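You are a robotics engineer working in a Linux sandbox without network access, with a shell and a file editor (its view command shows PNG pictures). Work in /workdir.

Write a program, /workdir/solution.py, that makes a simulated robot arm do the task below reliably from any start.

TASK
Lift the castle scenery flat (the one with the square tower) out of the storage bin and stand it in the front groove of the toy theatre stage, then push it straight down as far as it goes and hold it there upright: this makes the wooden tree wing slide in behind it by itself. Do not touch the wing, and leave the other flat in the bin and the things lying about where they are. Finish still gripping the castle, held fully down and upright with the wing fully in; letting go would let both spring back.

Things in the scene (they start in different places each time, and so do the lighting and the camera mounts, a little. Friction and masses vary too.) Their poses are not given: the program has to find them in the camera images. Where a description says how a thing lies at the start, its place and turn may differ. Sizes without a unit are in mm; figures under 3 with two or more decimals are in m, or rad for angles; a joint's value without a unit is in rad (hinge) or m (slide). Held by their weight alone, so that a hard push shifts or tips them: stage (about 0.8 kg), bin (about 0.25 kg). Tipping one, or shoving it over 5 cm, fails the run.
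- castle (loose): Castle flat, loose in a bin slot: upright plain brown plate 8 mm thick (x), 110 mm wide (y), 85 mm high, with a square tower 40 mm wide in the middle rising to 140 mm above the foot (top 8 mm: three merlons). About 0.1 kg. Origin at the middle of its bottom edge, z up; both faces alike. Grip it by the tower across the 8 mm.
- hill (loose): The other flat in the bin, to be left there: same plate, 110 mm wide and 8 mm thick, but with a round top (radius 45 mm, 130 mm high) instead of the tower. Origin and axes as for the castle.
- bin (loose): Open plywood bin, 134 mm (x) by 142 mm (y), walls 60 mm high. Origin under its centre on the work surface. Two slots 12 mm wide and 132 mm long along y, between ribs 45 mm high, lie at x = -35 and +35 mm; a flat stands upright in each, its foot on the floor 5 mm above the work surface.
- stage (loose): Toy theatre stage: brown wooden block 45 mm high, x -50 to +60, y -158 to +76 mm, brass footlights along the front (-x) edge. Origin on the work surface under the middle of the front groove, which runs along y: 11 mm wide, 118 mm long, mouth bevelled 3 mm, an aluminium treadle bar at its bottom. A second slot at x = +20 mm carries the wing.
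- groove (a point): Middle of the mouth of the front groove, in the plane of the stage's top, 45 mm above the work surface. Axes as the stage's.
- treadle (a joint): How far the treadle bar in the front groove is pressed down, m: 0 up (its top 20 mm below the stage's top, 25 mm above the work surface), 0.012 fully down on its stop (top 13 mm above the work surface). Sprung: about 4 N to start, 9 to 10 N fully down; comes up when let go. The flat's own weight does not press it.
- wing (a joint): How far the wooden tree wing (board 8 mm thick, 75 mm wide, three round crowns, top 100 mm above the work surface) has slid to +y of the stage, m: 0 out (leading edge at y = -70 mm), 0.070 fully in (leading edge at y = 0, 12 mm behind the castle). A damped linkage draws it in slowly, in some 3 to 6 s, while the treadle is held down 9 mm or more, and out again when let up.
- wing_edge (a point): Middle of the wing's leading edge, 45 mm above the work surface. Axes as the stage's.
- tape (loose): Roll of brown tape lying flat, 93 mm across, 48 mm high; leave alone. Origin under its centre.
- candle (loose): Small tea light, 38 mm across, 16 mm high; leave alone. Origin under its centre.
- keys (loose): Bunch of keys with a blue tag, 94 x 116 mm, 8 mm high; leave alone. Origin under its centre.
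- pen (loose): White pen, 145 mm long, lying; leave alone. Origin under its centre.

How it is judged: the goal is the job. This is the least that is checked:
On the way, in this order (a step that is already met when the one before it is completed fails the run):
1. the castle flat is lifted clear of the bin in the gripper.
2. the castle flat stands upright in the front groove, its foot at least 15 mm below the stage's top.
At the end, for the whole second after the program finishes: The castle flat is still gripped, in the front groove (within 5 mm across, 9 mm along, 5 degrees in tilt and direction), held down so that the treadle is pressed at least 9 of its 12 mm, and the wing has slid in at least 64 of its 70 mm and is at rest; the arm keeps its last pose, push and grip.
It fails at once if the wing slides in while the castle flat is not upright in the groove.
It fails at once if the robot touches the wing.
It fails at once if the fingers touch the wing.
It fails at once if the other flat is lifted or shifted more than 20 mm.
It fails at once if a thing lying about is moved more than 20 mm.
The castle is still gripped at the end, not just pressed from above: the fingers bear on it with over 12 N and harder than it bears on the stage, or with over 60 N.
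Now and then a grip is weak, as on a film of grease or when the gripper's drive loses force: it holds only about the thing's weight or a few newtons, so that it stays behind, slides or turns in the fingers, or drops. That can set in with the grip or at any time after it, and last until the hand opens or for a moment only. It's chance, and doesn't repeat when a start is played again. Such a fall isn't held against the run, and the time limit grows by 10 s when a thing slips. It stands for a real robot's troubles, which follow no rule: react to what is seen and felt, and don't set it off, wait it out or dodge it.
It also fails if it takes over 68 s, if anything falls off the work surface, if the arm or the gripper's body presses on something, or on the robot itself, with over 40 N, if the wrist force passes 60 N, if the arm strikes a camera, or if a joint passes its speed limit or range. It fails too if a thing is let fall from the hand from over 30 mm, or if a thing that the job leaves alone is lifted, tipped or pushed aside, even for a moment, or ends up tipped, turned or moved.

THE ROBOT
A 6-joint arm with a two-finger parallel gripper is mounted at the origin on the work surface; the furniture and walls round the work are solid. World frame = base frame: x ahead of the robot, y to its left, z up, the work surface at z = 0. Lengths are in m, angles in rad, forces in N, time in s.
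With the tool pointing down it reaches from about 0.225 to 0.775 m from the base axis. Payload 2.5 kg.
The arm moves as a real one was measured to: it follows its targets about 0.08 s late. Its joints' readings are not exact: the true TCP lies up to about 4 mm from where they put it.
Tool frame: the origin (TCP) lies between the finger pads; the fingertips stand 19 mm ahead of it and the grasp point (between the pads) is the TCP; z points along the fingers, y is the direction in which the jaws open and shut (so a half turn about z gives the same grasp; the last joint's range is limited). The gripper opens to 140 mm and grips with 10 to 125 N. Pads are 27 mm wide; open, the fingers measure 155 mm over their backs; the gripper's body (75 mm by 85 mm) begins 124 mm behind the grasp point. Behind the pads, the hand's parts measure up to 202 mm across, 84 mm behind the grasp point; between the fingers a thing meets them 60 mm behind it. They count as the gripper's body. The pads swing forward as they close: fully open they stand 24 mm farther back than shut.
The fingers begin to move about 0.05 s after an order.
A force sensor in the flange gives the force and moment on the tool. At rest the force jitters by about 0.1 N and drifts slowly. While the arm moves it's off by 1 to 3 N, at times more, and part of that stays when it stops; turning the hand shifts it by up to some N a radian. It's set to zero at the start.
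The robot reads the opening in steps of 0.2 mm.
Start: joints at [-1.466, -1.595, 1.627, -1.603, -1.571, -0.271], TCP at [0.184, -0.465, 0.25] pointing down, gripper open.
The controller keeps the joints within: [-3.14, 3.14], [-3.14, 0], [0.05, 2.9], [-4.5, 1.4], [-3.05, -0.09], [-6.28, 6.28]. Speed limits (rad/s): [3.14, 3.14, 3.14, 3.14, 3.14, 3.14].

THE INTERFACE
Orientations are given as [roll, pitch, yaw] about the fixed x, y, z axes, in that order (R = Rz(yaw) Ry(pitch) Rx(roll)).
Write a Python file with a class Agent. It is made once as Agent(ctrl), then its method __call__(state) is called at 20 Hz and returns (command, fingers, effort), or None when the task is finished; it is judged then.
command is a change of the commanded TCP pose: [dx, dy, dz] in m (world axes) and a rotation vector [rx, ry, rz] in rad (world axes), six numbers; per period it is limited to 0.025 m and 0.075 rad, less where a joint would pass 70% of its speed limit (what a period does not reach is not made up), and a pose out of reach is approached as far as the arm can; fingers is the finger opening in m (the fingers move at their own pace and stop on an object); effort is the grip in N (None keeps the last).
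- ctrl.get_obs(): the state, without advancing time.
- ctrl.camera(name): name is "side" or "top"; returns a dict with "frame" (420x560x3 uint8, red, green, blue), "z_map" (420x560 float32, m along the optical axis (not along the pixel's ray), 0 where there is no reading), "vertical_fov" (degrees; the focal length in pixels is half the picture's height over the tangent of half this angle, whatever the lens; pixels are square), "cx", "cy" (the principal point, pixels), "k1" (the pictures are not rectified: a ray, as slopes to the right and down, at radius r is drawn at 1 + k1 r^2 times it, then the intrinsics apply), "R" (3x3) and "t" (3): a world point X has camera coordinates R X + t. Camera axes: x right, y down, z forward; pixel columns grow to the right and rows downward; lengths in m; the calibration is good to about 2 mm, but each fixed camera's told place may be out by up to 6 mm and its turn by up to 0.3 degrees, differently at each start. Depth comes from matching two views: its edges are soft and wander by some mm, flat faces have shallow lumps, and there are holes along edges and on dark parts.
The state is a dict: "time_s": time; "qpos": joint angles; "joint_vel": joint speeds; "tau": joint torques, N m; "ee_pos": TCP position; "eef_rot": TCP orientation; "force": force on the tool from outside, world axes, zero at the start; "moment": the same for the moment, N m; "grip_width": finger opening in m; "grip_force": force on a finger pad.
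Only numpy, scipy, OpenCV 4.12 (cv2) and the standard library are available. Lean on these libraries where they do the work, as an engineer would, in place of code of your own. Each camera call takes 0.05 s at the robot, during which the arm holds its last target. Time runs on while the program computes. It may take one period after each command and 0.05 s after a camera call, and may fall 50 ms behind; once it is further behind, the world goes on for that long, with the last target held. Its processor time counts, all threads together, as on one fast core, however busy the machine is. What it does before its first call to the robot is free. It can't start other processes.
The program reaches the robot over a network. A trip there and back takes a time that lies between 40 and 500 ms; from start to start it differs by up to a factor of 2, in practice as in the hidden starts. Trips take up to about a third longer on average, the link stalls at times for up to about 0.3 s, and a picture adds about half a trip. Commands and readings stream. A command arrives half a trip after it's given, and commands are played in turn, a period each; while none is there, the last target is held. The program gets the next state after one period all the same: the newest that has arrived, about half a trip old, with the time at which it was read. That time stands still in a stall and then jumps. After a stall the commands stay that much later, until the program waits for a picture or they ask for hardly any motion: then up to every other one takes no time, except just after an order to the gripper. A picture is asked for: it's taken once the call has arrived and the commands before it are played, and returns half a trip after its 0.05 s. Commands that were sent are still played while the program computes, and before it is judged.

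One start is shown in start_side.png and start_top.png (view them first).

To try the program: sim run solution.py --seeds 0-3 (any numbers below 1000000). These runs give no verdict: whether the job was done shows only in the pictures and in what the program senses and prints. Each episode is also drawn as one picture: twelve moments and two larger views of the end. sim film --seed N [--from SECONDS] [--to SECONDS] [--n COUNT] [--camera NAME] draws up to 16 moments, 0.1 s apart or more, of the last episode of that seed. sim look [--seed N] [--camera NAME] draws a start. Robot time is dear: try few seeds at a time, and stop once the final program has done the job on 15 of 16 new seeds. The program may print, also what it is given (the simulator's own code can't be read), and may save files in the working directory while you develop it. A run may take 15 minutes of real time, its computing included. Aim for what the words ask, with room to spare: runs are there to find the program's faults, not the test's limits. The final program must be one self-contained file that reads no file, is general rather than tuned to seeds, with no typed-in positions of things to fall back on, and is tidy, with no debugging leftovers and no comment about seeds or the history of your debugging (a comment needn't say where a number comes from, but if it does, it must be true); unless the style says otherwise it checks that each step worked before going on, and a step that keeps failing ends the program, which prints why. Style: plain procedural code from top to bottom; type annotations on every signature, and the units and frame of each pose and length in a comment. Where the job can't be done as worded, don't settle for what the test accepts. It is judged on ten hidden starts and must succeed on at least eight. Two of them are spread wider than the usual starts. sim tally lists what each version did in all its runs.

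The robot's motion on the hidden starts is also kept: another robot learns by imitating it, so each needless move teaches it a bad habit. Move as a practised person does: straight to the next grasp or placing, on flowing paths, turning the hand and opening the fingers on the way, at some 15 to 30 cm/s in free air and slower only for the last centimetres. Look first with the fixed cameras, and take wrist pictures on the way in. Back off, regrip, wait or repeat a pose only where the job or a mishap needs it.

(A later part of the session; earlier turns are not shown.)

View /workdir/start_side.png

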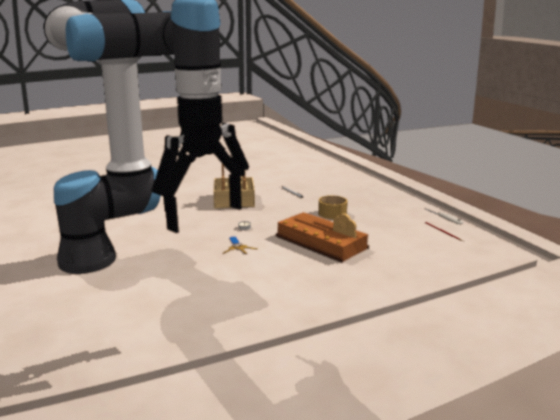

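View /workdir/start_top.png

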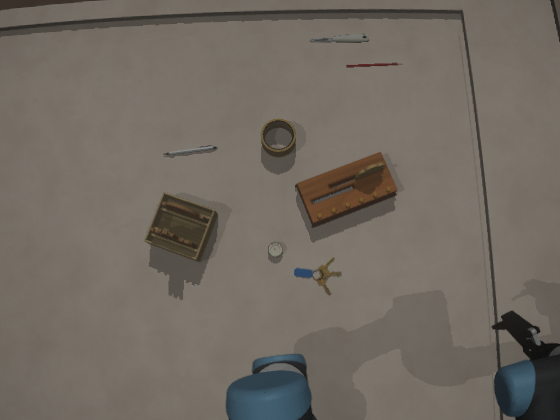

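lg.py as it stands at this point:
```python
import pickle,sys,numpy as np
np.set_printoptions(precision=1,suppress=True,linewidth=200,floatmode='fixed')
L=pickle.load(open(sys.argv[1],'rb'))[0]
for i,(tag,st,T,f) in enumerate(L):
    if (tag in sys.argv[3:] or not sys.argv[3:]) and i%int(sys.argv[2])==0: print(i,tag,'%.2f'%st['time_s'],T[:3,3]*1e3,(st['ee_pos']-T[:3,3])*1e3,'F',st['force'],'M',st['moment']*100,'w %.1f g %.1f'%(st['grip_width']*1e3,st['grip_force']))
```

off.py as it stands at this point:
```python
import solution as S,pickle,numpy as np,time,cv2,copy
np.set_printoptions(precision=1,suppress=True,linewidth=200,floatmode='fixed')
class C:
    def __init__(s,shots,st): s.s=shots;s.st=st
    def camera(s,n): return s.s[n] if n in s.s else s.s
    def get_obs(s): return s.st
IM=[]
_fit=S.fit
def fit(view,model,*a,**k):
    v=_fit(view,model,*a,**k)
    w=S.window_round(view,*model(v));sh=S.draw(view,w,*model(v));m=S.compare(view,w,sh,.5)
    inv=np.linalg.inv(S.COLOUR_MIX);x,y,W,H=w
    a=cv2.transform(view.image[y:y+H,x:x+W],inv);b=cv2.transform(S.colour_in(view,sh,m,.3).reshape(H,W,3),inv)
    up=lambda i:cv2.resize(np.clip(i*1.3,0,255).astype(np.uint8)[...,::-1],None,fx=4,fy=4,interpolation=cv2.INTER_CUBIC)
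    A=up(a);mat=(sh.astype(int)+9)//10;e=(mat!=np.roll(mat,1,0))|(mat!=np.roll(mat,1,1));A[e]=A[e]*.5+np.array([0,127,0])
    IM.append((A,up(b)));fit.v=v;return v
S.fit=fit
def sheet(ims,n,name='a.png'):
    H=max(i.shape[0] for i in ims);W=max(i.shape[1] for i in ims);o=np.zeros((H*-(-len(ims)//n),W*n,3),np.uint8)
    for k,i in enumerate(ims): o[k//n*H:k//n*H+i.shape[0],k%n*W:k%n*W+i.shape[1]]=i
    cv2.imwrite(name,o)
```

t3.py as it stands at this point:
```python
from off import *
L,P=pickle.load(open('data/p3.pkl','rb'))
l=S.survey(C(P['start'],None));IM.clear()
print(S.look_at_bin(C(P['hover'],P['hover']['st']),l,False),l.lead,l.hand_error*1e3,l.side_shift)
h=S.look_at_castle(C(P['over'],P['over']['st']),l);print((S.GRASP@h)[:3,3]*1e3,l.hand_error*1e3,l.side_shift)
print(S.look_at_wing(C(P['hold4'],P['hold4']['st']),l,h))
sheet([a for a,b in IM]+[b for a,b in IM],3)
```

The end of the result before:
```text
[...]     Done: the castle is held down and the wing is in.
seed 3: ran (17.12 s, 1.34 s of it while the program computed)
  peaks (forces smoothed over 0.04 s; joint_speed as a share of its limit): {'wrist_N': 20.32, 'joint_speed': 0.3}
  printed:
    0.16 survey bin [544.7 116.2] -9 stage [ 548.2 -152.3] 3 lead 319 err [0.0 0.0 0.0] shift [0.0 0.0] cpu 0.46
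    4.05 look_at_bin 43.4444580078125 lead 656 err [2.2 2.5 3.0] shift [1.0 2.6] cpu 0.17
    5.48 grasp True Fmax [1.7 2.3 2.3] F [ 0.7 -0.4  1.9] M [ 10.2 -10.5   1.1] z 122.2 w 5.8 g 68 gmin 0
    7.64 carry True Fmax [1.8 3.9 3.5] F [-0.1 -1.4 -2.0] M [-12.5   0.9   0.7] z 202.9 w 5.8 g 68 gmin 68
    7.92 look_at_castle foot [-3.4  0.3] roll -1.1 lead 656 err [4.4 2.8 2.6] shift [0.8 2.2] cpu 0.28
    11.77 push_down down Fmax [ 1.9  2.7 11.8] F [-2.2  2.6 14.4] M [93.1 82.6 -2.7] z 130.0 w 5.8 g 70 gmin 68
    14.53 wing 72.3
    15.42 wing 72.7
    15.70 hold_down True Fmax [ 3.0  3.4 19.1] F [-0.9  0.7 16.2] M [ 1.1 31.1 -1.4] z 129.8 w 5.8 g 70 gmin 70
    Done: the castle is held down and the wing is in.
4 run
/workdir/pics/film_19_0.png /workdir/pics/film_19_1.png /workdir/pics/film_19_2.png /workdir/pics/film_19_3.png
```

```bash
cd /workdir; python3 lg.py data/run1.pkl 2 push_down; python3 lg.py data/run2.pkl 1 carry | awk '$NF<60';  python3 lg.py data/run2.pkl 3 push_down | head -60
cat >> off.py <<'E'
def replay(seed,fn,k=0):
    L,P=pickle.load(open(f'data/run{seed}.pkl','rb'));p=[p for p in P if p['fn']==fn][k]
    a=[S.Layout(**x) if isinstance(x,dict) else x for x in p['args']]
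    return getattr(S,fn)(C(p['shot'],p['st']),*a),a[0] if a else None
E
cat > t3.py <<'E'
from off import *
for a in ((0,'look_at_wing',3),(2,'look_at_wing',0),(2,'look_at_castle',0),(2,'look_at_bin',0),(0,'look_at_castle',0)): replay(*a)
sheet([a for a,b in IM]+[b for a,b in IM],5)
E
OPENBLAS_NUM_THREADS=1 python3 t3.py
```

View /workdir/a.png

```text
150 push_down 8.97 [ 632.8 -102.0  170.7] [ 0.3 -0.1  6.6] F [-0.4 -0.2 -2.2] M [-1.9 -0.6 -0.4] w 5.8 g 68.1
152 push_down 9.07 [ 632.8 -102.0  166.1] [-0.1  0.0  6.2] F [-0.0 -0.4 -1.8] M [-4.2 -0.7 -0.2] w 5.8 g 68.1
154 push_down 9.18 [ 632.8 -102.0  164.5] [-0.0  0.0  6.6] F [ 0.4 -0.4 -0.2] M [-4.0 -1.2  0.3] w 5.8 g 68.1
156 push_down 9.27 [ 632.8 -102.0  164.1] [-0.0  0.0  3.6] F [-0.0  0.5 -1.6] M [-2.2 -0.6 -0.2] w 5.8 g 68.1
158 push_down 9.38 [ 632.8 -102.0  163.3] [-0.1  0.1  1.3] F [-0.5 -0.4 -1.2] M [-3.2  0.2 -0.7] w 5.8 g 68.1
160 push_down 9.45 [ 632.8 -102.0  162.4] [-0.1  0.0  1.6] F [-0.2  0.0 -1.1] M [-3.5 -1.6  0.1] w 5.8 g 68.1
162 push_down 9.55 [ 632.8 -102.0  161.9] [-0.0  0.0  1.8] F [ 0.1  0.3 -0.8] M [-2.3 -1.5 -0.5] w 5.8 g 68.1
164 push_down 9.68 [ 632.8 -102.0  161.0] [-0.1  0.0  1.5] F [ 0.3  0.3 -1.0] M [-3.1  0.2  0.5] w 5.8 g 68.1
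166 push_down 9.77 [ 632.8 -102.0  160.3] [-0.1  0.0  1.7] F [ 0.0  0.2 -0.4] M [-3.2 -0.8 -0.2] w 5.8 g 68.1
168 push_down 9.87 [ 632.8 -102.0  159.6] [-0.1  0.0  1.7] F [-0.2 -0.1 -0.9] M [-3.2 -0.8 -0.2] w 5.8 g 68.1
170 push_down 9.97 [ 632.8 -102.0  158.8] [-0.1  0.0  1.6] F [-0.5  0.1 -1.3] M [-3.7  0.4 -1.4] w 5.8 g 68.1
172 push_down 10.07 [ 632.8 -102.0  156.8] [-0.1  0.0  2.9] F [-0.1  0.1 -1.2] M [-2.9 -0.7 -0.0] w 5.5 g 68.8
174 push_down 10.16 [ 632.8 -102.0  151.1] [-0.1  0.0  8.0] F [-0.1 -0.4 -0.4] M [-4.1 -0.9  0.1] w 7.6 g 10.5
176 push_down 10.26 [ 632.8 -102.0  148.2] [-0.0  0.0  9.9] F [ 0.3 -0.1 -0.4] M [-3.4 -0.6  0.4] w 5.3 g 68.2
178 push_down 10.38 [ 632.8 -102.0  144.4] [0.0 0.0 8.8] F [ 0.4 -0.1 -0.9] M [-3.7 -2.5  0.2] w 5.3 g 68.2
180 push_down 10.46 [ 632.8 -102.0  140.4] [-0.1  0.0  9.1] F [ 0.3  0.3 -1.0] M [-2.9 -1.2  0.0] w 5.3 g 68.2
182 push_down 10.57 [ 632.8 -102.0  140.0] [0.1 0.0 6.1] F [-1.3  1.8  5.0] M [39.2 45.9 -1.3] w 5.3 g 68.7
184 push_down 10.68 [ 632.8 -102.0  136.6] [0.2 0.1 5.7] F [-1.3  1.1  4.6] M [34.8 36.7 -1.4] w 5.3 g 68.7
186 push_down 10.76 [ 632.8 -102.0  135.2] [0.1 0.1 5.7] F [-1.3  1.3  6.0] M [36.4 40.5 -1.8] w 5.3 g 68.8
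188 push_down 10.88 [ 632.7 -101.9  136.5] [0.4 0.0 2.1] F [-1.7  2.2  9.1] M [56.5 78.3  0.0] w 5.3 g 69.1
190 push_down 10.97 [ 632.7 -101.9  134.7] [0.2 0.0 1.0] F [-1.2  1.9 11.0] M [45.9 42.5 -1.1] w 5.3 g 69.5
192 push_down 11.07 [ 632.6 -101.9  134.2] [ 0.4 -0.0  2.9] F [-2.1  2.3 10.0] M [60.3 81.8 -1.1] w 5.3 g 69.2
194 push_down 11.16 [ 632.6 -101.8  134.5] [ 0.5 -0.0  2.1] F [-1.6  2.0  8.7] M [56.7 70.7 -2.5] w 5.3 g 69.2
105 carry 6.31 [596.3 287.9 135.5] [ -0.1  -0.0 -13.0] F [-0.9 -1.3 -1.3] M [-2.7 -0.8  2.3] w 7.1 g 23.0
106 carry 6.36 [596.3 287.9 141.8] [ -0.2  -0.0 -18.7] F [-1.0 -1.5 -1.8] M [-0.6 -1.4  3.5] w 7.4 g 17.6
107 carry 6.41 [596.3 287.9 148.8] [ -0.2  -0.1 -24.5] F [-1.0 -1.5 -2.0] M [-1.1 -1.6  1.4] w 7.4 g 16.9
108 carry 6.45 [596.3 287.9 156.1] [ -0.2  -0.1 -30.0] F [-1.0 -1.3 -1.7] M [-2.3 -1.7  2.6] w 7.4 g 16.8
109 carry 6.51 [596.3 287.9 163.6] [ -0.2  -0.1 -33.4] F [-1.3 -1.8 -1.9] M [-1.5 -2.6  4.0] w 7.4 g 16.8
110 carry 6.56 [596.3 287.9 171.1] [ -0.2  -0.1 -36.0] F [-0.2 -1.6 -2.6] M [-0.9 -1.8  2.7] w 7.4 g 16.8
111 carry 6.60 [596.3 287.9 178.6] [ -0.2  -0.1 -38.5] F [-1.6 -2.2 -2.4] M [-0.7 -2.5  3.3] w 7.4 g 16.8
112 carry 6.66 [596.3 287.8 186.1] [ -0.2   0.0 -38.0] F [-1.5 -2.2 -2.5] M [-0.5 -2.6  2.5] w 7.4 g 16.8
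113 carry 6.71 [596.3 287.4 193.4] [ -0.1   0.5 -37.9] F [ 0.5 -1.1 -2.8] M [-1.7 -3.4  2.3] w 7.4 g 16.8
114 carry 6.76 [596.4 285.9 200.1] [ -0.2   2.0 -37.1] F [ 0.5 -1.2 -1.7] M [-1.4 -3.2  3.1] w 7.4 g 16.8
115 carry 6.80 [596.5 282.7 205.9] [ -0.3   5.2 -36.7] F [ 0.6 -0.7 -1.8] M [-1.8 -2.6  3.2] w 7.4 g 16.8
116 carry 6.84 [596.8 277.1 210.6] [ -0.6  10.7 -35.1] F [ 0.0 -1.1 -1.1] M [-0.6 -1.7  2.2] w 7.4 g 16.8
117 carry 6.90 [597.2 269.0 213.9] [ -0.9  18.7 -29.7] F [-1.3 -1.2 -1.2] M [ 1.1 -2.3  2.7] w 7.4 g 16.8
118 carry 6.96 [597.8 258.5 215.9] [ -1.5  28.6 -23.3] F [-0.7 -0.4 -0.9] M [ 6.0 -1.7  1.8] w 7.4 g 16.8
119 carry 7.01 [598.4 246.0 217.0] [ -2.0  39.6 -17.6] F [-0.5 -0.7 -0.6] M [11.1 -1.2  2.9] w 7.4 g 16.8
120 carry 7.05 [599.1 232.2 217.3] [ -2.6  50.8 -13.0] F [-1.1  0.5 -0.8] M [18.4 -1.6  2.6] w 7.4 g 16.8
121 carry 7.10 [599.8 217.9 217.4] [-3.0 60.1 -8.2] F [-1.2  0.6 -0.2] M [22.4 -1.4  3.0] w 7.4 g 16.8
122 carry 7.15 [600.6 203.4 217.4] [-3.4 67.1 -4.6] F [0.2 0.6 0.3] M [23.2 -0.2  1.5] w 7.4 g 16.8
123 carry 7.18 [601.3 188.9 217.4] [-3.8 75.2 -2.9] F [-1.2  0.4 -0.1] M [23.9  0.0  2.2] w 7.4 g 16.8
124 carry 7.24 [602.1 174.5 217.4] [-3.8 76.4 -1.0] F [-0.8 -0.5 -0.2] M [15.1 -0.9  2.6] w 7.4 g 16.8
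125 carry 7.30 [602.8 160.0 217.4] [-3.8 75.4 -0.3] F [-0.2 -0.8 -0.3] M [ 6.5 -1.9  2.5] w 7.4 g 16.8
126 carry 7.36 [603.5 145.5 217.4] [-3.7 73.4 -0.1] F [-1.1 -0.0 -0.6] M [ 1.6 -2.0  0.9] w 7.4 g 16.8
127 carry 7.40 [604.3 131.0 217.4] [-3.8 75.8 -0.1] F [-1.4 -0.8 -1.3] M [-1.5 -0.7  1.9] w 7.4 g 16.8
128 carry 7.44 [605.0 116.5 217.4] [-3.9 78.2 -0.1] F [-1.1 -2.0 -1.1] M [-1.4 -1.2  2.9] w 7.4 g 16.8
129 carry 7.51 [605.8 102.0 217.4] [-3.7 73.3 -0.1] F [ 0.3 -1.4 -2.2] M [-1.8 -4.4  2.3] w 7.4 g 16.8
130 carry 7.56 [606.5  87.6 217.4] [-3.7 73.3 -0.1] F [-0.1 -1.1 -0.6] M [-0.7 -2.9  2.4] w 7.4 g 16.8
131 carry 7.61 [607.2  73.1 217.4] [-3.7 73.3 -0.1] F [-0.2 -1.6  0.3] M [-1.5 -2.1  2.3] w 7.4 g 16.8
132 carry 7.64 [608.0  58.6 217.4] [-3.9 78.2 -0.1] F [-0.5 -1.4 -0.9] M [-2.3 -2.3  1.5] w 7.4 g 16.8
133 carry 7.68 [608.7  44.1 217.4] [-4.1 80.6 -0.1] F [-0.9 -2.3 -0.7] M [-1.3 -0.9  2.4] w 7.4 g 16.8
134 carry 7.74 [609.5  29.6 217.4] [-3.9 78.2 -0.1] F [-0.8 -1.3 -1.8] M [-1.2 -1.5  1.7] w 7.4 g 16.8
135 carry 7.81 [610.2  15.2 217.4] [-3.7 73.3 -0.1] F [-2.3 -1.8 -0.9] M [-1.5 -2.6  1.3] w 7.4 g 16.8
136 carry 7.86 [611.0   0.7 217.4] [-3.7 73.4 -0.1] F [-2.5 -1.9 -1.0] M [-1.5 -2.6  2.0] w 7.4 g 16.8
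137 carry 7.90 [611.7 -13.8 217.4] [-3.8 75.8 -0.1] F [-2.8 -2.4 -1.3] M [-0.9 -2.0  3.1] w 7.4 g 16.8
138 carry 7.95 [612.4 -28.3 217.4] [-3.8 75.8 -0.1] F [-2.1 -1.6 -1.3] M [-0.9 -1.2  2.6] w 7.4 g 16.8
139 carry 8.00 [613.2 -42.8 217.4] [-3.8 75.8 -0.1] F [-0.8 -1.0 -0.3] M [-0.5 -1.4  1.4] w 7.4 g 16.8
140 carry 8.06 [613.9 -57.2 217.4] [-3.7 73.4 -0.1] F [-1.3 -0.5  0.2] M [-1.7 -1.6  1.3] w 7.4 g 16.8
141 carry 8.10 [614.7 -71.7 217.4] [-3.8 75.8 -0.1] F [ 0.2 -1.6  0.8] M [-0.7 -0.8  2.0] w 7.4 g 16.8
142 carry 8.16 [615.4 -86.2 217.4] [-3.7 73.4 -0.1] F [-0.8 -1.6 -0.7] M [-1.0 -1.8  1.9] w 7.4 g 16.8
143 carry 8.21 [ 616.1 -100.7  217.4] [-3.7 73.4 -0.1] F [-1.6 -1.1 -1.6] M [-1.4 -2.7  1.0] w 7.4 g 16.8
144 carry 8.26 [ 616.9 -114.8  217.2] [-3.7 73.1  0.1] F [-0.8 -0.7 -2.1] M [-1.6 -2.0  2.9] w 7.4 g 16.8
145 carry 8.31 [ 617.5 -128.2  216.6] [-3.6 71.9  0.7] F [-1.0 -0.2 -2.3] M [-1.4 -2.5  2.5] w 7.4 g 16.8
146 carry 8.35 [ 618.1 -139.9  215.3] [-3.6 71.6  2.0] F [-1.0 -0.4 -1.0] M [-1.0 -0.9  1.8] w 7.4 g 16.8
147 carry 8.41 [ 618.6 -149.4  213.0] [-3.2 64.2  4.3] F [ 0.1 -1.1 -1.3] M [-1.3 -1.3  1.5] w 7.4 g 16.8
148 carry 8.45 [ 619.0 -156.4  209.9] [-2.9 59.2  7.3] F [ 0.5 -2.4 -1.7] M [-2.4 -1.3  3.1] w 7.4 g 16.8
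149 carry 8.50 [ 619.2 -160.8  206.5] [-2.4 49.4 10.6] F [-0.5 -2.7 -1.5] M [-7.1 -1.5  1.6] w 7.4 g 16.8
150 carry 8.56 [ 619.3 -163.1  203.2] [-1.7 36.2 13.2] F [-0.7 -1.7 -1.8] M [-13.1  -3.2   2.0] w 7.4 g 16.8
151 carry 8.60 [ 619.4 -164.0  200.5] [-1.3 27.2 14.8] F [ 0.1 -2.4 -1.6] M [-18.8  -1.5   1.5] w 7.4 g 16.8
152 carry 8.65 [ 619.4 -164.2  198.7] [-0.8 17.4 14.5] F [-0.3 -2.9 -0.7] M [-22.7  -1.9   2.2] w 7.4 g 16.7
153 carry 8.69 [ 619.4 -164.2  197.8] [-0.6 10.9 13.2] F [-0.7 -3.2 -1.5] M [-27.1  -3.3   2.3] w 7.4 g 16.6
154 carry 8.75 [ 619.4 -164.2  197.5] [-0.3  4.7  9.7] F [ 0.0 -2.6 -2.2] M [-22.0  -2.5   2.7] w 7.4 g 16.2
155 carry 8.81 [ 619.4 -164.2  197.4] [-0.2  1.5  5.9] F [-0.2 -3.0 -1.0] M [-14.0  -0.1   3.3] w 7.4 g 15.7
168 push_down 9.92 [ 617.5 -163.8  166.4] [0.1 0.0 7.7] F [-1.2 -1.9 -2.2] M [ 4.1 -2.4  2.8] w 5.5 g 68.1
171 push_down 10.07 [ 617.5 -163.8  164.5] [-0.0  0.0  5.5] F [-1.0 -1.5 -0.4] M [ 4.0 -2.9  2.9] w 5.5 g 68.1
174 push_down 10.20 [ 617.5 -163.8  163.8] [-0.1  0.1  1.6] F [-1.1 -1.6 -1.5] M [ 4.2 -1.9  1.7] w 5.5 g 68.1
177 push_down 10.37 [ 617.5 -163.8  162.4] [-0.1  0.0  1.7] F [-0.9 -1.4 -1.2] M [ 3.2 -2.6  2.6] w 5.5 g 68.1
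180 push_down 10.51 [ 617.5 -163.8  161.5] [-0.1  0.0  1.6] F [-0.9 -1.4 -1.3] M [ 3.6 -3.3  2.9] w 5.5 g 68.1
183 push_down 10.67 [ 617.5 -163.8  160.3] [-0.1  0.0  1.7] F [-0.6 -1.2 -1.4] M [ 3.6 -1.5  2.3] w 5.5 g 68.1
186 push_down 10.82 [ 617.5 -163.8  159.7] [0.2 0.1 1.5] F [-0.8  0.7  6.1] M [62.8 22.0 -2.9] w 5.5 g 68.9
189 push_down 10.96 [ 617.4 -163.7  159.7] [0.4 0.1 1.1] F [-1.1  2.0 10.7] M [100.2  46.1  -7.4] w 5.5 g 69.5
192 push_down 11.12 [ 617.4 -163.6  159.8] [0.5 0.0 1.0] F [-1.5  2.1 11.0] M [93.8 49.8 -6.6] w 5.5 g 69.5
195 push_down 11.26 [ 617.4 -163.5  159.8] [ 0.5 -0.0  1.0] F [-1.2  1.6 10.5] M [79.3 42.5 -5.5] w 5.5 g 69.5
198 push_down 11.41 [ 617.4 -163.4  159.9] [ 0.4 -0.0  0.9] F [-1.3  1.2 10.1] M [65.8 38.5 -5.6] w 5.5 g 69.4
201 push_down 11.57 [ 617.4 -163.4  159.9] [ 0.4 -0.0  0.9] F [-1.4  0.7  9.3] M [55.3 35.9 -3.5] w 5.5 g 69.3
204 push_down 11.71 [ 617.4 -163.3  159.9] [ 0.4 -0.0  0.9] F [-1.1  0.6  9.4] M [50.5 34.5 -3.6] w 5.5 g 69.3
207 push_down 11.87 [ 617.4 -163.3  159.9] [ 0.4 -0.0  0.9] F [-0.9  0.7  9.1] M [45.9 34.4 -3.9] w 5.5 g 69.3
210 push_down 12.02 [ 617.4 -163.3  159.9] [ 0.4 -0.0  0.9] F [-1.1  0.5  8.9] M [43.7 33.0 -3.2] w 5.5 g 69.3
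213 push_down 12.17 [ 617.4 -163.3  159.9] [ 0.4 -0.0  0.9] F [-1.1  0.8  8.8] M [42.3 33.8 -2.8] w 5.5 g 69.2
240 push_down 13.95 [ 616.8 -163.3  170.1] [-0.2 -0.0  5.6] F [-1.1 -1.2 -2.1] M [-8.1  2.6  2.0] w 5.5 g 68.1
243 push_down 14.10 [ 616.8 -163.3  166.3] [-0.1 -0.1  6.7] F [-0.6 -1.3 -0.7] M [-5.5  0.1  2.6] w 5.5 g 68.1
246 push_down 14.25 [ 616.8 -163.3  165.8] [-0.1  0.0  1.9] F [-0.6 -1.1 -1.7] M [-6.3  0.9  2.3] w 5.5 g 68.1
249 push_down 14.39 [ 616.8 -163.3  164.2] [-0.1  0.0  1.6] F [-0.8 -1.2 -1.1] M [-7.0  1.3  1.8] w 5.5 g 68.1
252 push_down 14.56 [ 616.8 -163.3  163.3] [-0.0  0.0  1.6] F [-0.8 -0.9 -1.3] M [-6.1  1.0  1.6] w 5.5 g 68.1
255 push_down 14.71 [ 616.8 -163.3  162.0] [-0.1  0.0  1.6] F [-0.4 -0.7 -1.2] M [-6.9  0.5  1.4] w 5.5 g 68.1
258 push_down 14.85 [ 616.8 -163.3  160.9] [-0.1  0.0  1.6] F [-1.0 -1.1 -1.4] M [-5.9  0.7  2.4] w 5.5 g 68.1
261 push_down 15.00 [ 616.8 -163.3  158.6] [-0.1  0.0  2.9] F [-1.0 -0.7 -1.1] M [-6.1  0.7  2.3] w 5.5 g 68.1
264 push_down 15.16 [ 616.8 -163.3  151.0] [-0.1  0.0  9.2] F [-1.6 -0.5 -0.6] M [-6.0  0.8  1.2] w 5.5 g 68.1
267 push_down 15.29 [ 616.8 -163.3  146.1] [ 0.0 -0.0  9.2] F [-1.1 -1.1 -0.7] M [-6.7 -1.1  2.3] w 5.5 g 68.1
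270 push_down 15.46 [ 616.8 -163.3  139.7] [-0.1  0.0  9.0] F [-1.0 -1.0 -0.4] M [-6.2  1.0  2.6] w 5.5 g 68.1
273 push_down 15.61 [ 616.7 -163.3  140.7] [ 0.1 -0.2  2.5] F [-2.3 -1.8  4.5] M [-11.6  40.5   5.9] w 5.5 g 68.7
276 push_down 15.76 [ 616.7 -163.3  136.4] [-0.1 -0.1  2.9] F [-1.4 -1.6  1.5] M [-16.6   7.9   2.3] w 5.5 g 68.5
279 push_down 15.91 [ 616.7 -163.3  138.0] [ 0.3 -0.3  2.3] F [-3.1 -1.3  8.2] M [-5.5 80.8 11.1] w 5.5 g 69.1
282 push_down 16.04 [ 616.7 -163.3  134.7] [ 0.0 -0.1  3.1] F [-2.4 -2.5  5.9] M [-21.0  40.7   6.2] w 5.5 g 68.8
285 push_down 16.21 [ 616.6 -163.4  135.6] [ 0.3 -0.3  1.7] F [-2.4 -2.5  8.5] M [-6.5 75.1  9.9] w 5.5 g 69.3
288 push_down 16.36 [ 616.6 -163.4  134.1] [ 0.2 -0.3  2.2] F [-2.3 -2.6  8.2] M [-10.9  64.3   9.7] w 5.5 g 69.1
291 push_down 16.51 [ 616.6 -163.4  133.6] [ 0.3 -0.3  1.7] F [-1.9 -2.7  7.5] M [-9.6 55.4  9.8] w 5.5 g 69.2
294 push_down 16.66 [ 616.6 -163.4  132.9] [ 0.2 -0.3  1.8] F [-2.2 -2.2  8.4] M [-6.2 66.9  9.9] w 5.5 g 69.2
297 push_down 16.79 [ 616.5 -163.4  132.3] [ 0.3 -0.3  1.8] F [-2.7 -3.1  9.4] M [-11.9  69.9  10.3] w 5.5 g 69.3
300 push_down 16.93 [ 616.4 -163.5  132.0] [ 0.5 -0.4  1.9] F [-3.7 -3.3 12.7] M [-1.7 96.1 13.2] w 5.5 g 69.7
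```

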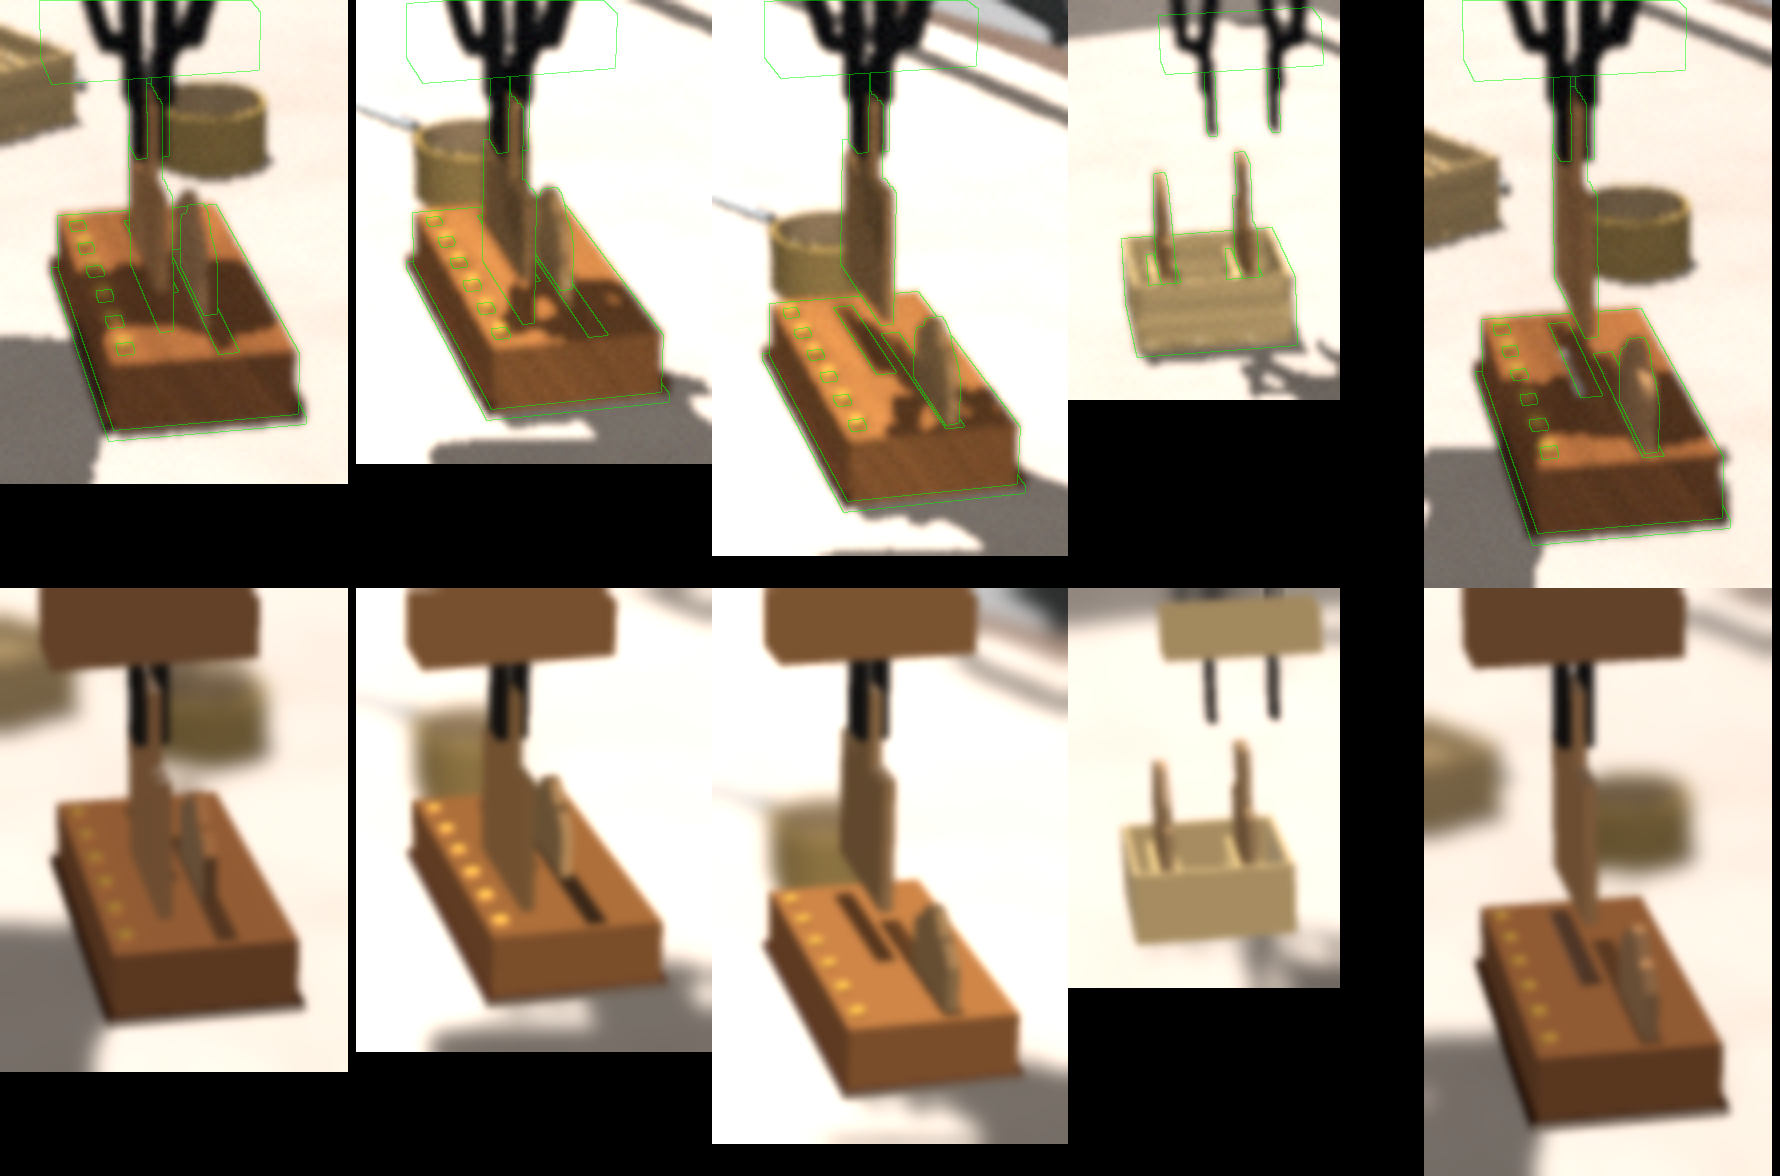

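```bash
cd /workdir; cat > t5.py <<'E'
from off import *
import off,sys
def hue(view):
    im=view.image;l=im[...,:1]
    return view._replace(image=np.dstack([A*np.log(l+8),B*im[...,1:]/(l+8)]).astype(np.float32))
tp=S.take_picture
cut=S.prism([(y,max(z,32)) for _,y,z in S.CASTLE.corners[:len(S.CASTLE.corners)//2]*1e3],-4,4,S.FLAT);full=S.CASTLE
for A,B in((0,0),(5,60),(10,100),(20,100)):
    S.take_picture=(lambda c,n:(hue(tp(c,n)[0]),None)) if A else tp
    S.CASTLE=cut
    print(A,B,[[round(replay(s,'look_at_wing',k)[0]*1e3,1) for k in ks] for s,ks in((0,(0,3,6,15,25)),(1,(0,1)),(2,(0,1)),(3,(0,1)))])
    S.CASTLE=full
    for s,k in((0,0),(1,0),(2,0),(2,1),(3,0)):
        h,l=replay(s,'look_at_castle',k);D=S.GRASP@h
        print('   ',s,'foot',(D[1:3,3])*1e3,'roll %.1f'%np.degrees(D[2,1]),'drop %.1f'%(120-D[2,3]*1e3-l.hand_error[2]*1e3),l.hand_error*1e3,l.side_shift)
E
OPENBLAS_NUM_THREADS=1 python3 t5.py; for s in 0 3; do python3 lg.py data/run$s.pkl 3 push_down | head -16; done
```

```text
0 0 [[np.float64(40.1), np.float64(47.0), np.float64(39.4), np.float64(47.5), np.float64(47.3)], [np.float64(71.9), np.float64(71.9)], [np.float64(67.6), np.float64(67.8)], [np.float64(72.9), np.float64(73.0)]]
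    0 foot [-3.5  2.5] roll -0.8 drop 116.6 [7.3 4.0 0.9] [-1.5  2.0]
    1 foot [-2.7 -0.5] roll -0.3 drop 118.9 [-1.4  4.2  1.6] [3.6 1.8]
    2 foot [ 1.9 -1.9] roll 1.0 drop 119.2 [ 3.6 -0.1  2.8] [-1.2 -2.1]
    2 foot [-3.9 -3.4] roll -1.5 drop 120.7 [ 4.5 -0.1  2.8] [-1.3 -2.1]
    3 foot [-3.4  0.3] roll -1.1 drop 117.1 [4.4 2.8 2.6] [0.8 2.2]
5 60 [[np.float64(50.4), np.float64(49.3), np.float64(49.5), np.float64(50.2), np.float64(48.3)], [np.float64(72.2), np.float64(71.9)], [np.float64(64.9), np.float64(64.4)], [np.float64(59.2), np.float64(59.2)]]
    0 foot [-4.1  6.7] roll -0.7 drop 112.3 [8.0 4.3 0.9] [-2.0  2.0]
    1 foot [-8.6  0.1] roll -3.4 drop 117.1 [-3.0  5.1  2.9] [3.8 2.2]
    2 foot [0.5 2.5] roll 0.5 drop 114.9 [ 2.1 -0.6  2.7] [-1.4 -1.7]
    2 foot [2.0 1.3] roll 1.4 drop 115.9 [ 3.5 -0.1  2.8] [-1.5 -1.7]
    3 foot [-5.5  2.8] roll -1.2 drop 114.1 [4.3 0.6 3.1] [0.3 2.4]
10 100 [[np.float64(48.5), np.float64(49.1), np.float64(49.0), np.float64(48.9), np.float64(48.9)], [np.float64(72.3), np.float64(71.7)], [np.float64(64.0), np.float64(63.4)], [np.float64(59.0), np.float64(59.1)]]
    0 foot [5.0 6.4] roll 2.1 drop 112.7 [7.7 2.4 0.9] [-2.0  2.0]
    1 foot [-9.7 -1.2] roll -3.9 drop 118.6 [-2.5  6.5  2.6] [3.7 2.0]
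    2 foot [-9.2 -0.4] roll -4.6 drop 116.9 [2.8 1.9 3.6] [-1.4 -1.7]
    2 foot [2.2 2.4] roll 1.9 drop 114.9 [ 2.9 -0.8  2.7] [-1.5 -1.7]
    3 foot [-4.4  1.4] roll -1.4 drop 115.4 [5.2 3.4 3.2] [0.4 2.4]
20 100 [[np.float64(49.0), np.float64(49.4), np.float64(49.4), np.float64(48.9), np.float64(49.2)], [np.float64(72.0), np.float64(71.7)], [np.float64(63.8), np.float64(63.3)], [np.float64(59.4), np.float64(59.5)]]
    0 foot [-1.1  5.1] roll -0.3 drop 114.0 [9.4 5.1 0.9] [-2.0  2.0]
    1 foot [-8.3 -1.4] roll -3.1 drop 118.9 [-2.2  5.5  2.5] [3.7 1.9]
    2 foot [ 0.5 -0.2] roll -0.1 drop 117.2 [2.7 0.2 3.0] [-1.4 -1.7]
    2 foot [-6.4 -0.8] roll -3.6 drop 118.0 [3.1 0.6 2.8] [-1.4 -1.7]
    3 foot [-5.2  1.0] roll -1.1 drop 115.8 [4.0 0.3 3.2] [0.4 2.4]
174 push_down 10.23 [ 520.6 -221.7  168.5] [ 0.1 -0.2 10.4] F [ 4.1 -2.6 -1.3] M [-16.1 -17.5   0.4] w 5.5 g 68.1
177 push_down 10.39 [ 520.6 -221.7  162.8] [-0.2  0.1  7.2] F [ 4.6 -2.5 -1.7] M [-13.8 -13.7  -0.7] w 5.5 g 68.1
180 push_down 10.54 [ 520.6 -221.7  161.8] [-0.0  0.0  3.6] F [ 5.1 -3.0 -1.1] M [-14.9 -15.0  -0.7] w 5.5 g 68.1
183 push_down 10.67 [ 520.6 -221.7  160.8] [-0.1  0.1  1.5] F [ 5.4 -3.1 -0.6] M [-15.5 -16.4   0.2] w 5.5 g 68.1
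186 push_down 10.83 [ 520.6 -221.7  159.8] [-0.0  0.0  1.8] F [ 4.8 -3.0 -0.4] M [-15.0 -16.6  -0.8] w 5.5 g 68.1
189 push_down 10.98 [ 520.6 -221.7  158.7] [-0.1  0.0  1.6] F [ 5.2 -2.8 -1.0] M [-14.3 -15.5  -0.1] w 5.5 g 68.1
192 push_down 11.13 [ 520.6 -221.7  157.7] [-0.1  0.0  1.7] F [ 4.8 -3.3 -1.2] M [-14.5 -15.4  -0.3] w 5.5 g 68.1
195 push_down 11.29 [ 520.6 -221.7  156.6] [-0.1  0.0  1.6] F [ 4.1 -3.1 -1.6] M [-14.4 -13.4  -0.5] w 5.5 g 68.1
198 push_down 11.41 [ 520.6 -221.7  151.9] [-0.1  0.0  5.6] F [ 4.5 -3.2 -1.4] M [-14.7 -13.3  -0.2] w 5.5 g 68.1
201 push_down 11.59 [ 520.6 -221.7  146.0] [ 0.0 -0.0  9.8] F [ 4.5 -2.5 -0.3] M [-14.0 -13.3  -0.0] w 5.5 g 68.1
204 push_down 11.72 [ 520.6 -221.7  140.8] [-0.0  0.0  9.3] F [ 5.2 -3.3 -1.2] M [-15.6 -16.8   0.7] w 5.5 g 68.1
207 push_down 11.88 [ 520.6 -221.7  138.5] [-0.0  0.0  5.8] F [ 5.1 -1.2  5.9] M [ 56.5 -18.6  -1.0] w 5.5 g 69.0
210 push_down 12.03 [ 520.6 -221.7  137.2] [0.2 0.0 1.9] F [ 4.4 -1.6  5.1] M [47.7 13.1 -4.3] w 5.5 g 68.9
213 push_down 12.19 [ 520.6 -221.7  135.7] [ 0.3 -0.0  3.6] F [ 4.4 -0.8  6.8] M [52.9 15.5 -2.4] w 5.5 g 69.0
216 push_down 12.32 [ 520.6 -221.6  134.0] [ 0.3 -0.1  1.9] F [ 4.2 -0.6  4.7] M [25.8  2.1 -1.4] w 5.5 g 68.9
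219 push_down 12.49 [ 520.6 -221.6  133.1] [ 0.4 -0.1  3.4] F [ 4.6 -0.1  9.2] M [58.0 17.3 -3.4] w 5.5 g 69.2
144 push_down 8.81 [ 543.7 -154.1  164.3] [-0.1  0.0  7.3] F [ 0.2 -1.1 -2.3] M [-5.8  0.8  0.3] w 5.8 g 68.1
147 push_down 8.96 [ 543.7 -154.1  162.4] [-0.0 -0.0  6.4] F [ 0.7 -0.6 -1.2] M [-6.8 -1.8  0.9] w 5.8 g 68.1
150 push_down 9.10 [ 543.7 -154.1  162.0] [-0.1  0.0  1.8] F [ 0.6 -0.3 -2.3] M [-6.6 -0.4  0.4] w 5.8 g 68.1
153 push_down 9.26 [ 543.7 -154.1  160.5] [-0.1  0.0  1.7] F [-0.3 -0.6 -1.4] M [-6.6 -0.9 -0.3] w 5.8 g 68.1
156 push_down 9.40 [ 543.7 -154.1  159.8] [-0.0  0.0  1.7] F [-0.3 -0.9 -1.6] M [-6.9 -0.4  0.9] w 5.8 g 68.1
159 push_down 9.57 [ 543.7 -154.1  158.6] [-0.1  0.0  1.6] F [ 0.2 -0.9 -1.2] M [-6.7 -0.9  0.7] w 5.8 g 68.1
162 push_down 9.71 [ 543.7 -154.1  157.7] [-0.1  0.0  1.6] F [-0.1 -0.9 -1.3] M [-7.5  0.0  0.1] w 5.8 g 68.1
165 push_down 9.87 [ 543.7 -154.1  156.5] [-0.1  0.0  1.6] F [-0.1 -0.5 -1.6] M [-7.1  0.1  0.7] w 5.8 g 68.1
168 push_down 10.02 [ 543.7 -154.1  149.2] [-0.1  0.0  8.0] F [ 0.3 -0.2 -1.5] M [-8.1 -0.2 -0.9] w 5.8 g 68.1
171 push_down 10.17 [ 543.7 -154.1  145.1] [ 0.0 -0.0  9.5] F [ 0.4 -0.5 -0.8] M [-6.9 -0.2  0.2] w 5.8 g 68.1
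174 push_down 10.31 [ 543.7 -154.1  139.0] [-0.1  0.0  9.1] F [-0.4 -1.3 -2.1] M [-6.6 -1.1 -0.8] w 5.8 g 68.1
177 push_down 10.47 [ 543.7 -154.1  134.0] [-0.1  0.0  9.0] F [-0.8 -0.6 -1.7] M [-7.0  0.2 -0.4] w 5.8 g 68.1
180 push_down 10.62 [ 543.6 -154.1  134.0] [0.2 0.0 4.0] F [-0.9  0.5  4.6] M [36.4 30.6 -1.5] w 5.8 g 68.8
183 push_down 10.77 [ 543.6 -154.0  132.4] [0.1 0.0 2.7] F [-0.3  1.0  6.0] M [45.0 26.3 -1.2] w 5.8 g 69.0
186 push_down 10.90 [ 543.6 -154.0  132.4] [ 0.3 -0.1  1.7] F [-1.0  1.2  7.5] M [57.0 44.1 -2.9] w 5.8 g 69.1
189 push_down 11.05 [ 543.6 -153.9  130.6] [ 0.3 -0.1  2.5] F [-0.7  1.5  7.3] M [49.2 36.1 -2.1] w 5.8 g 69.1
```

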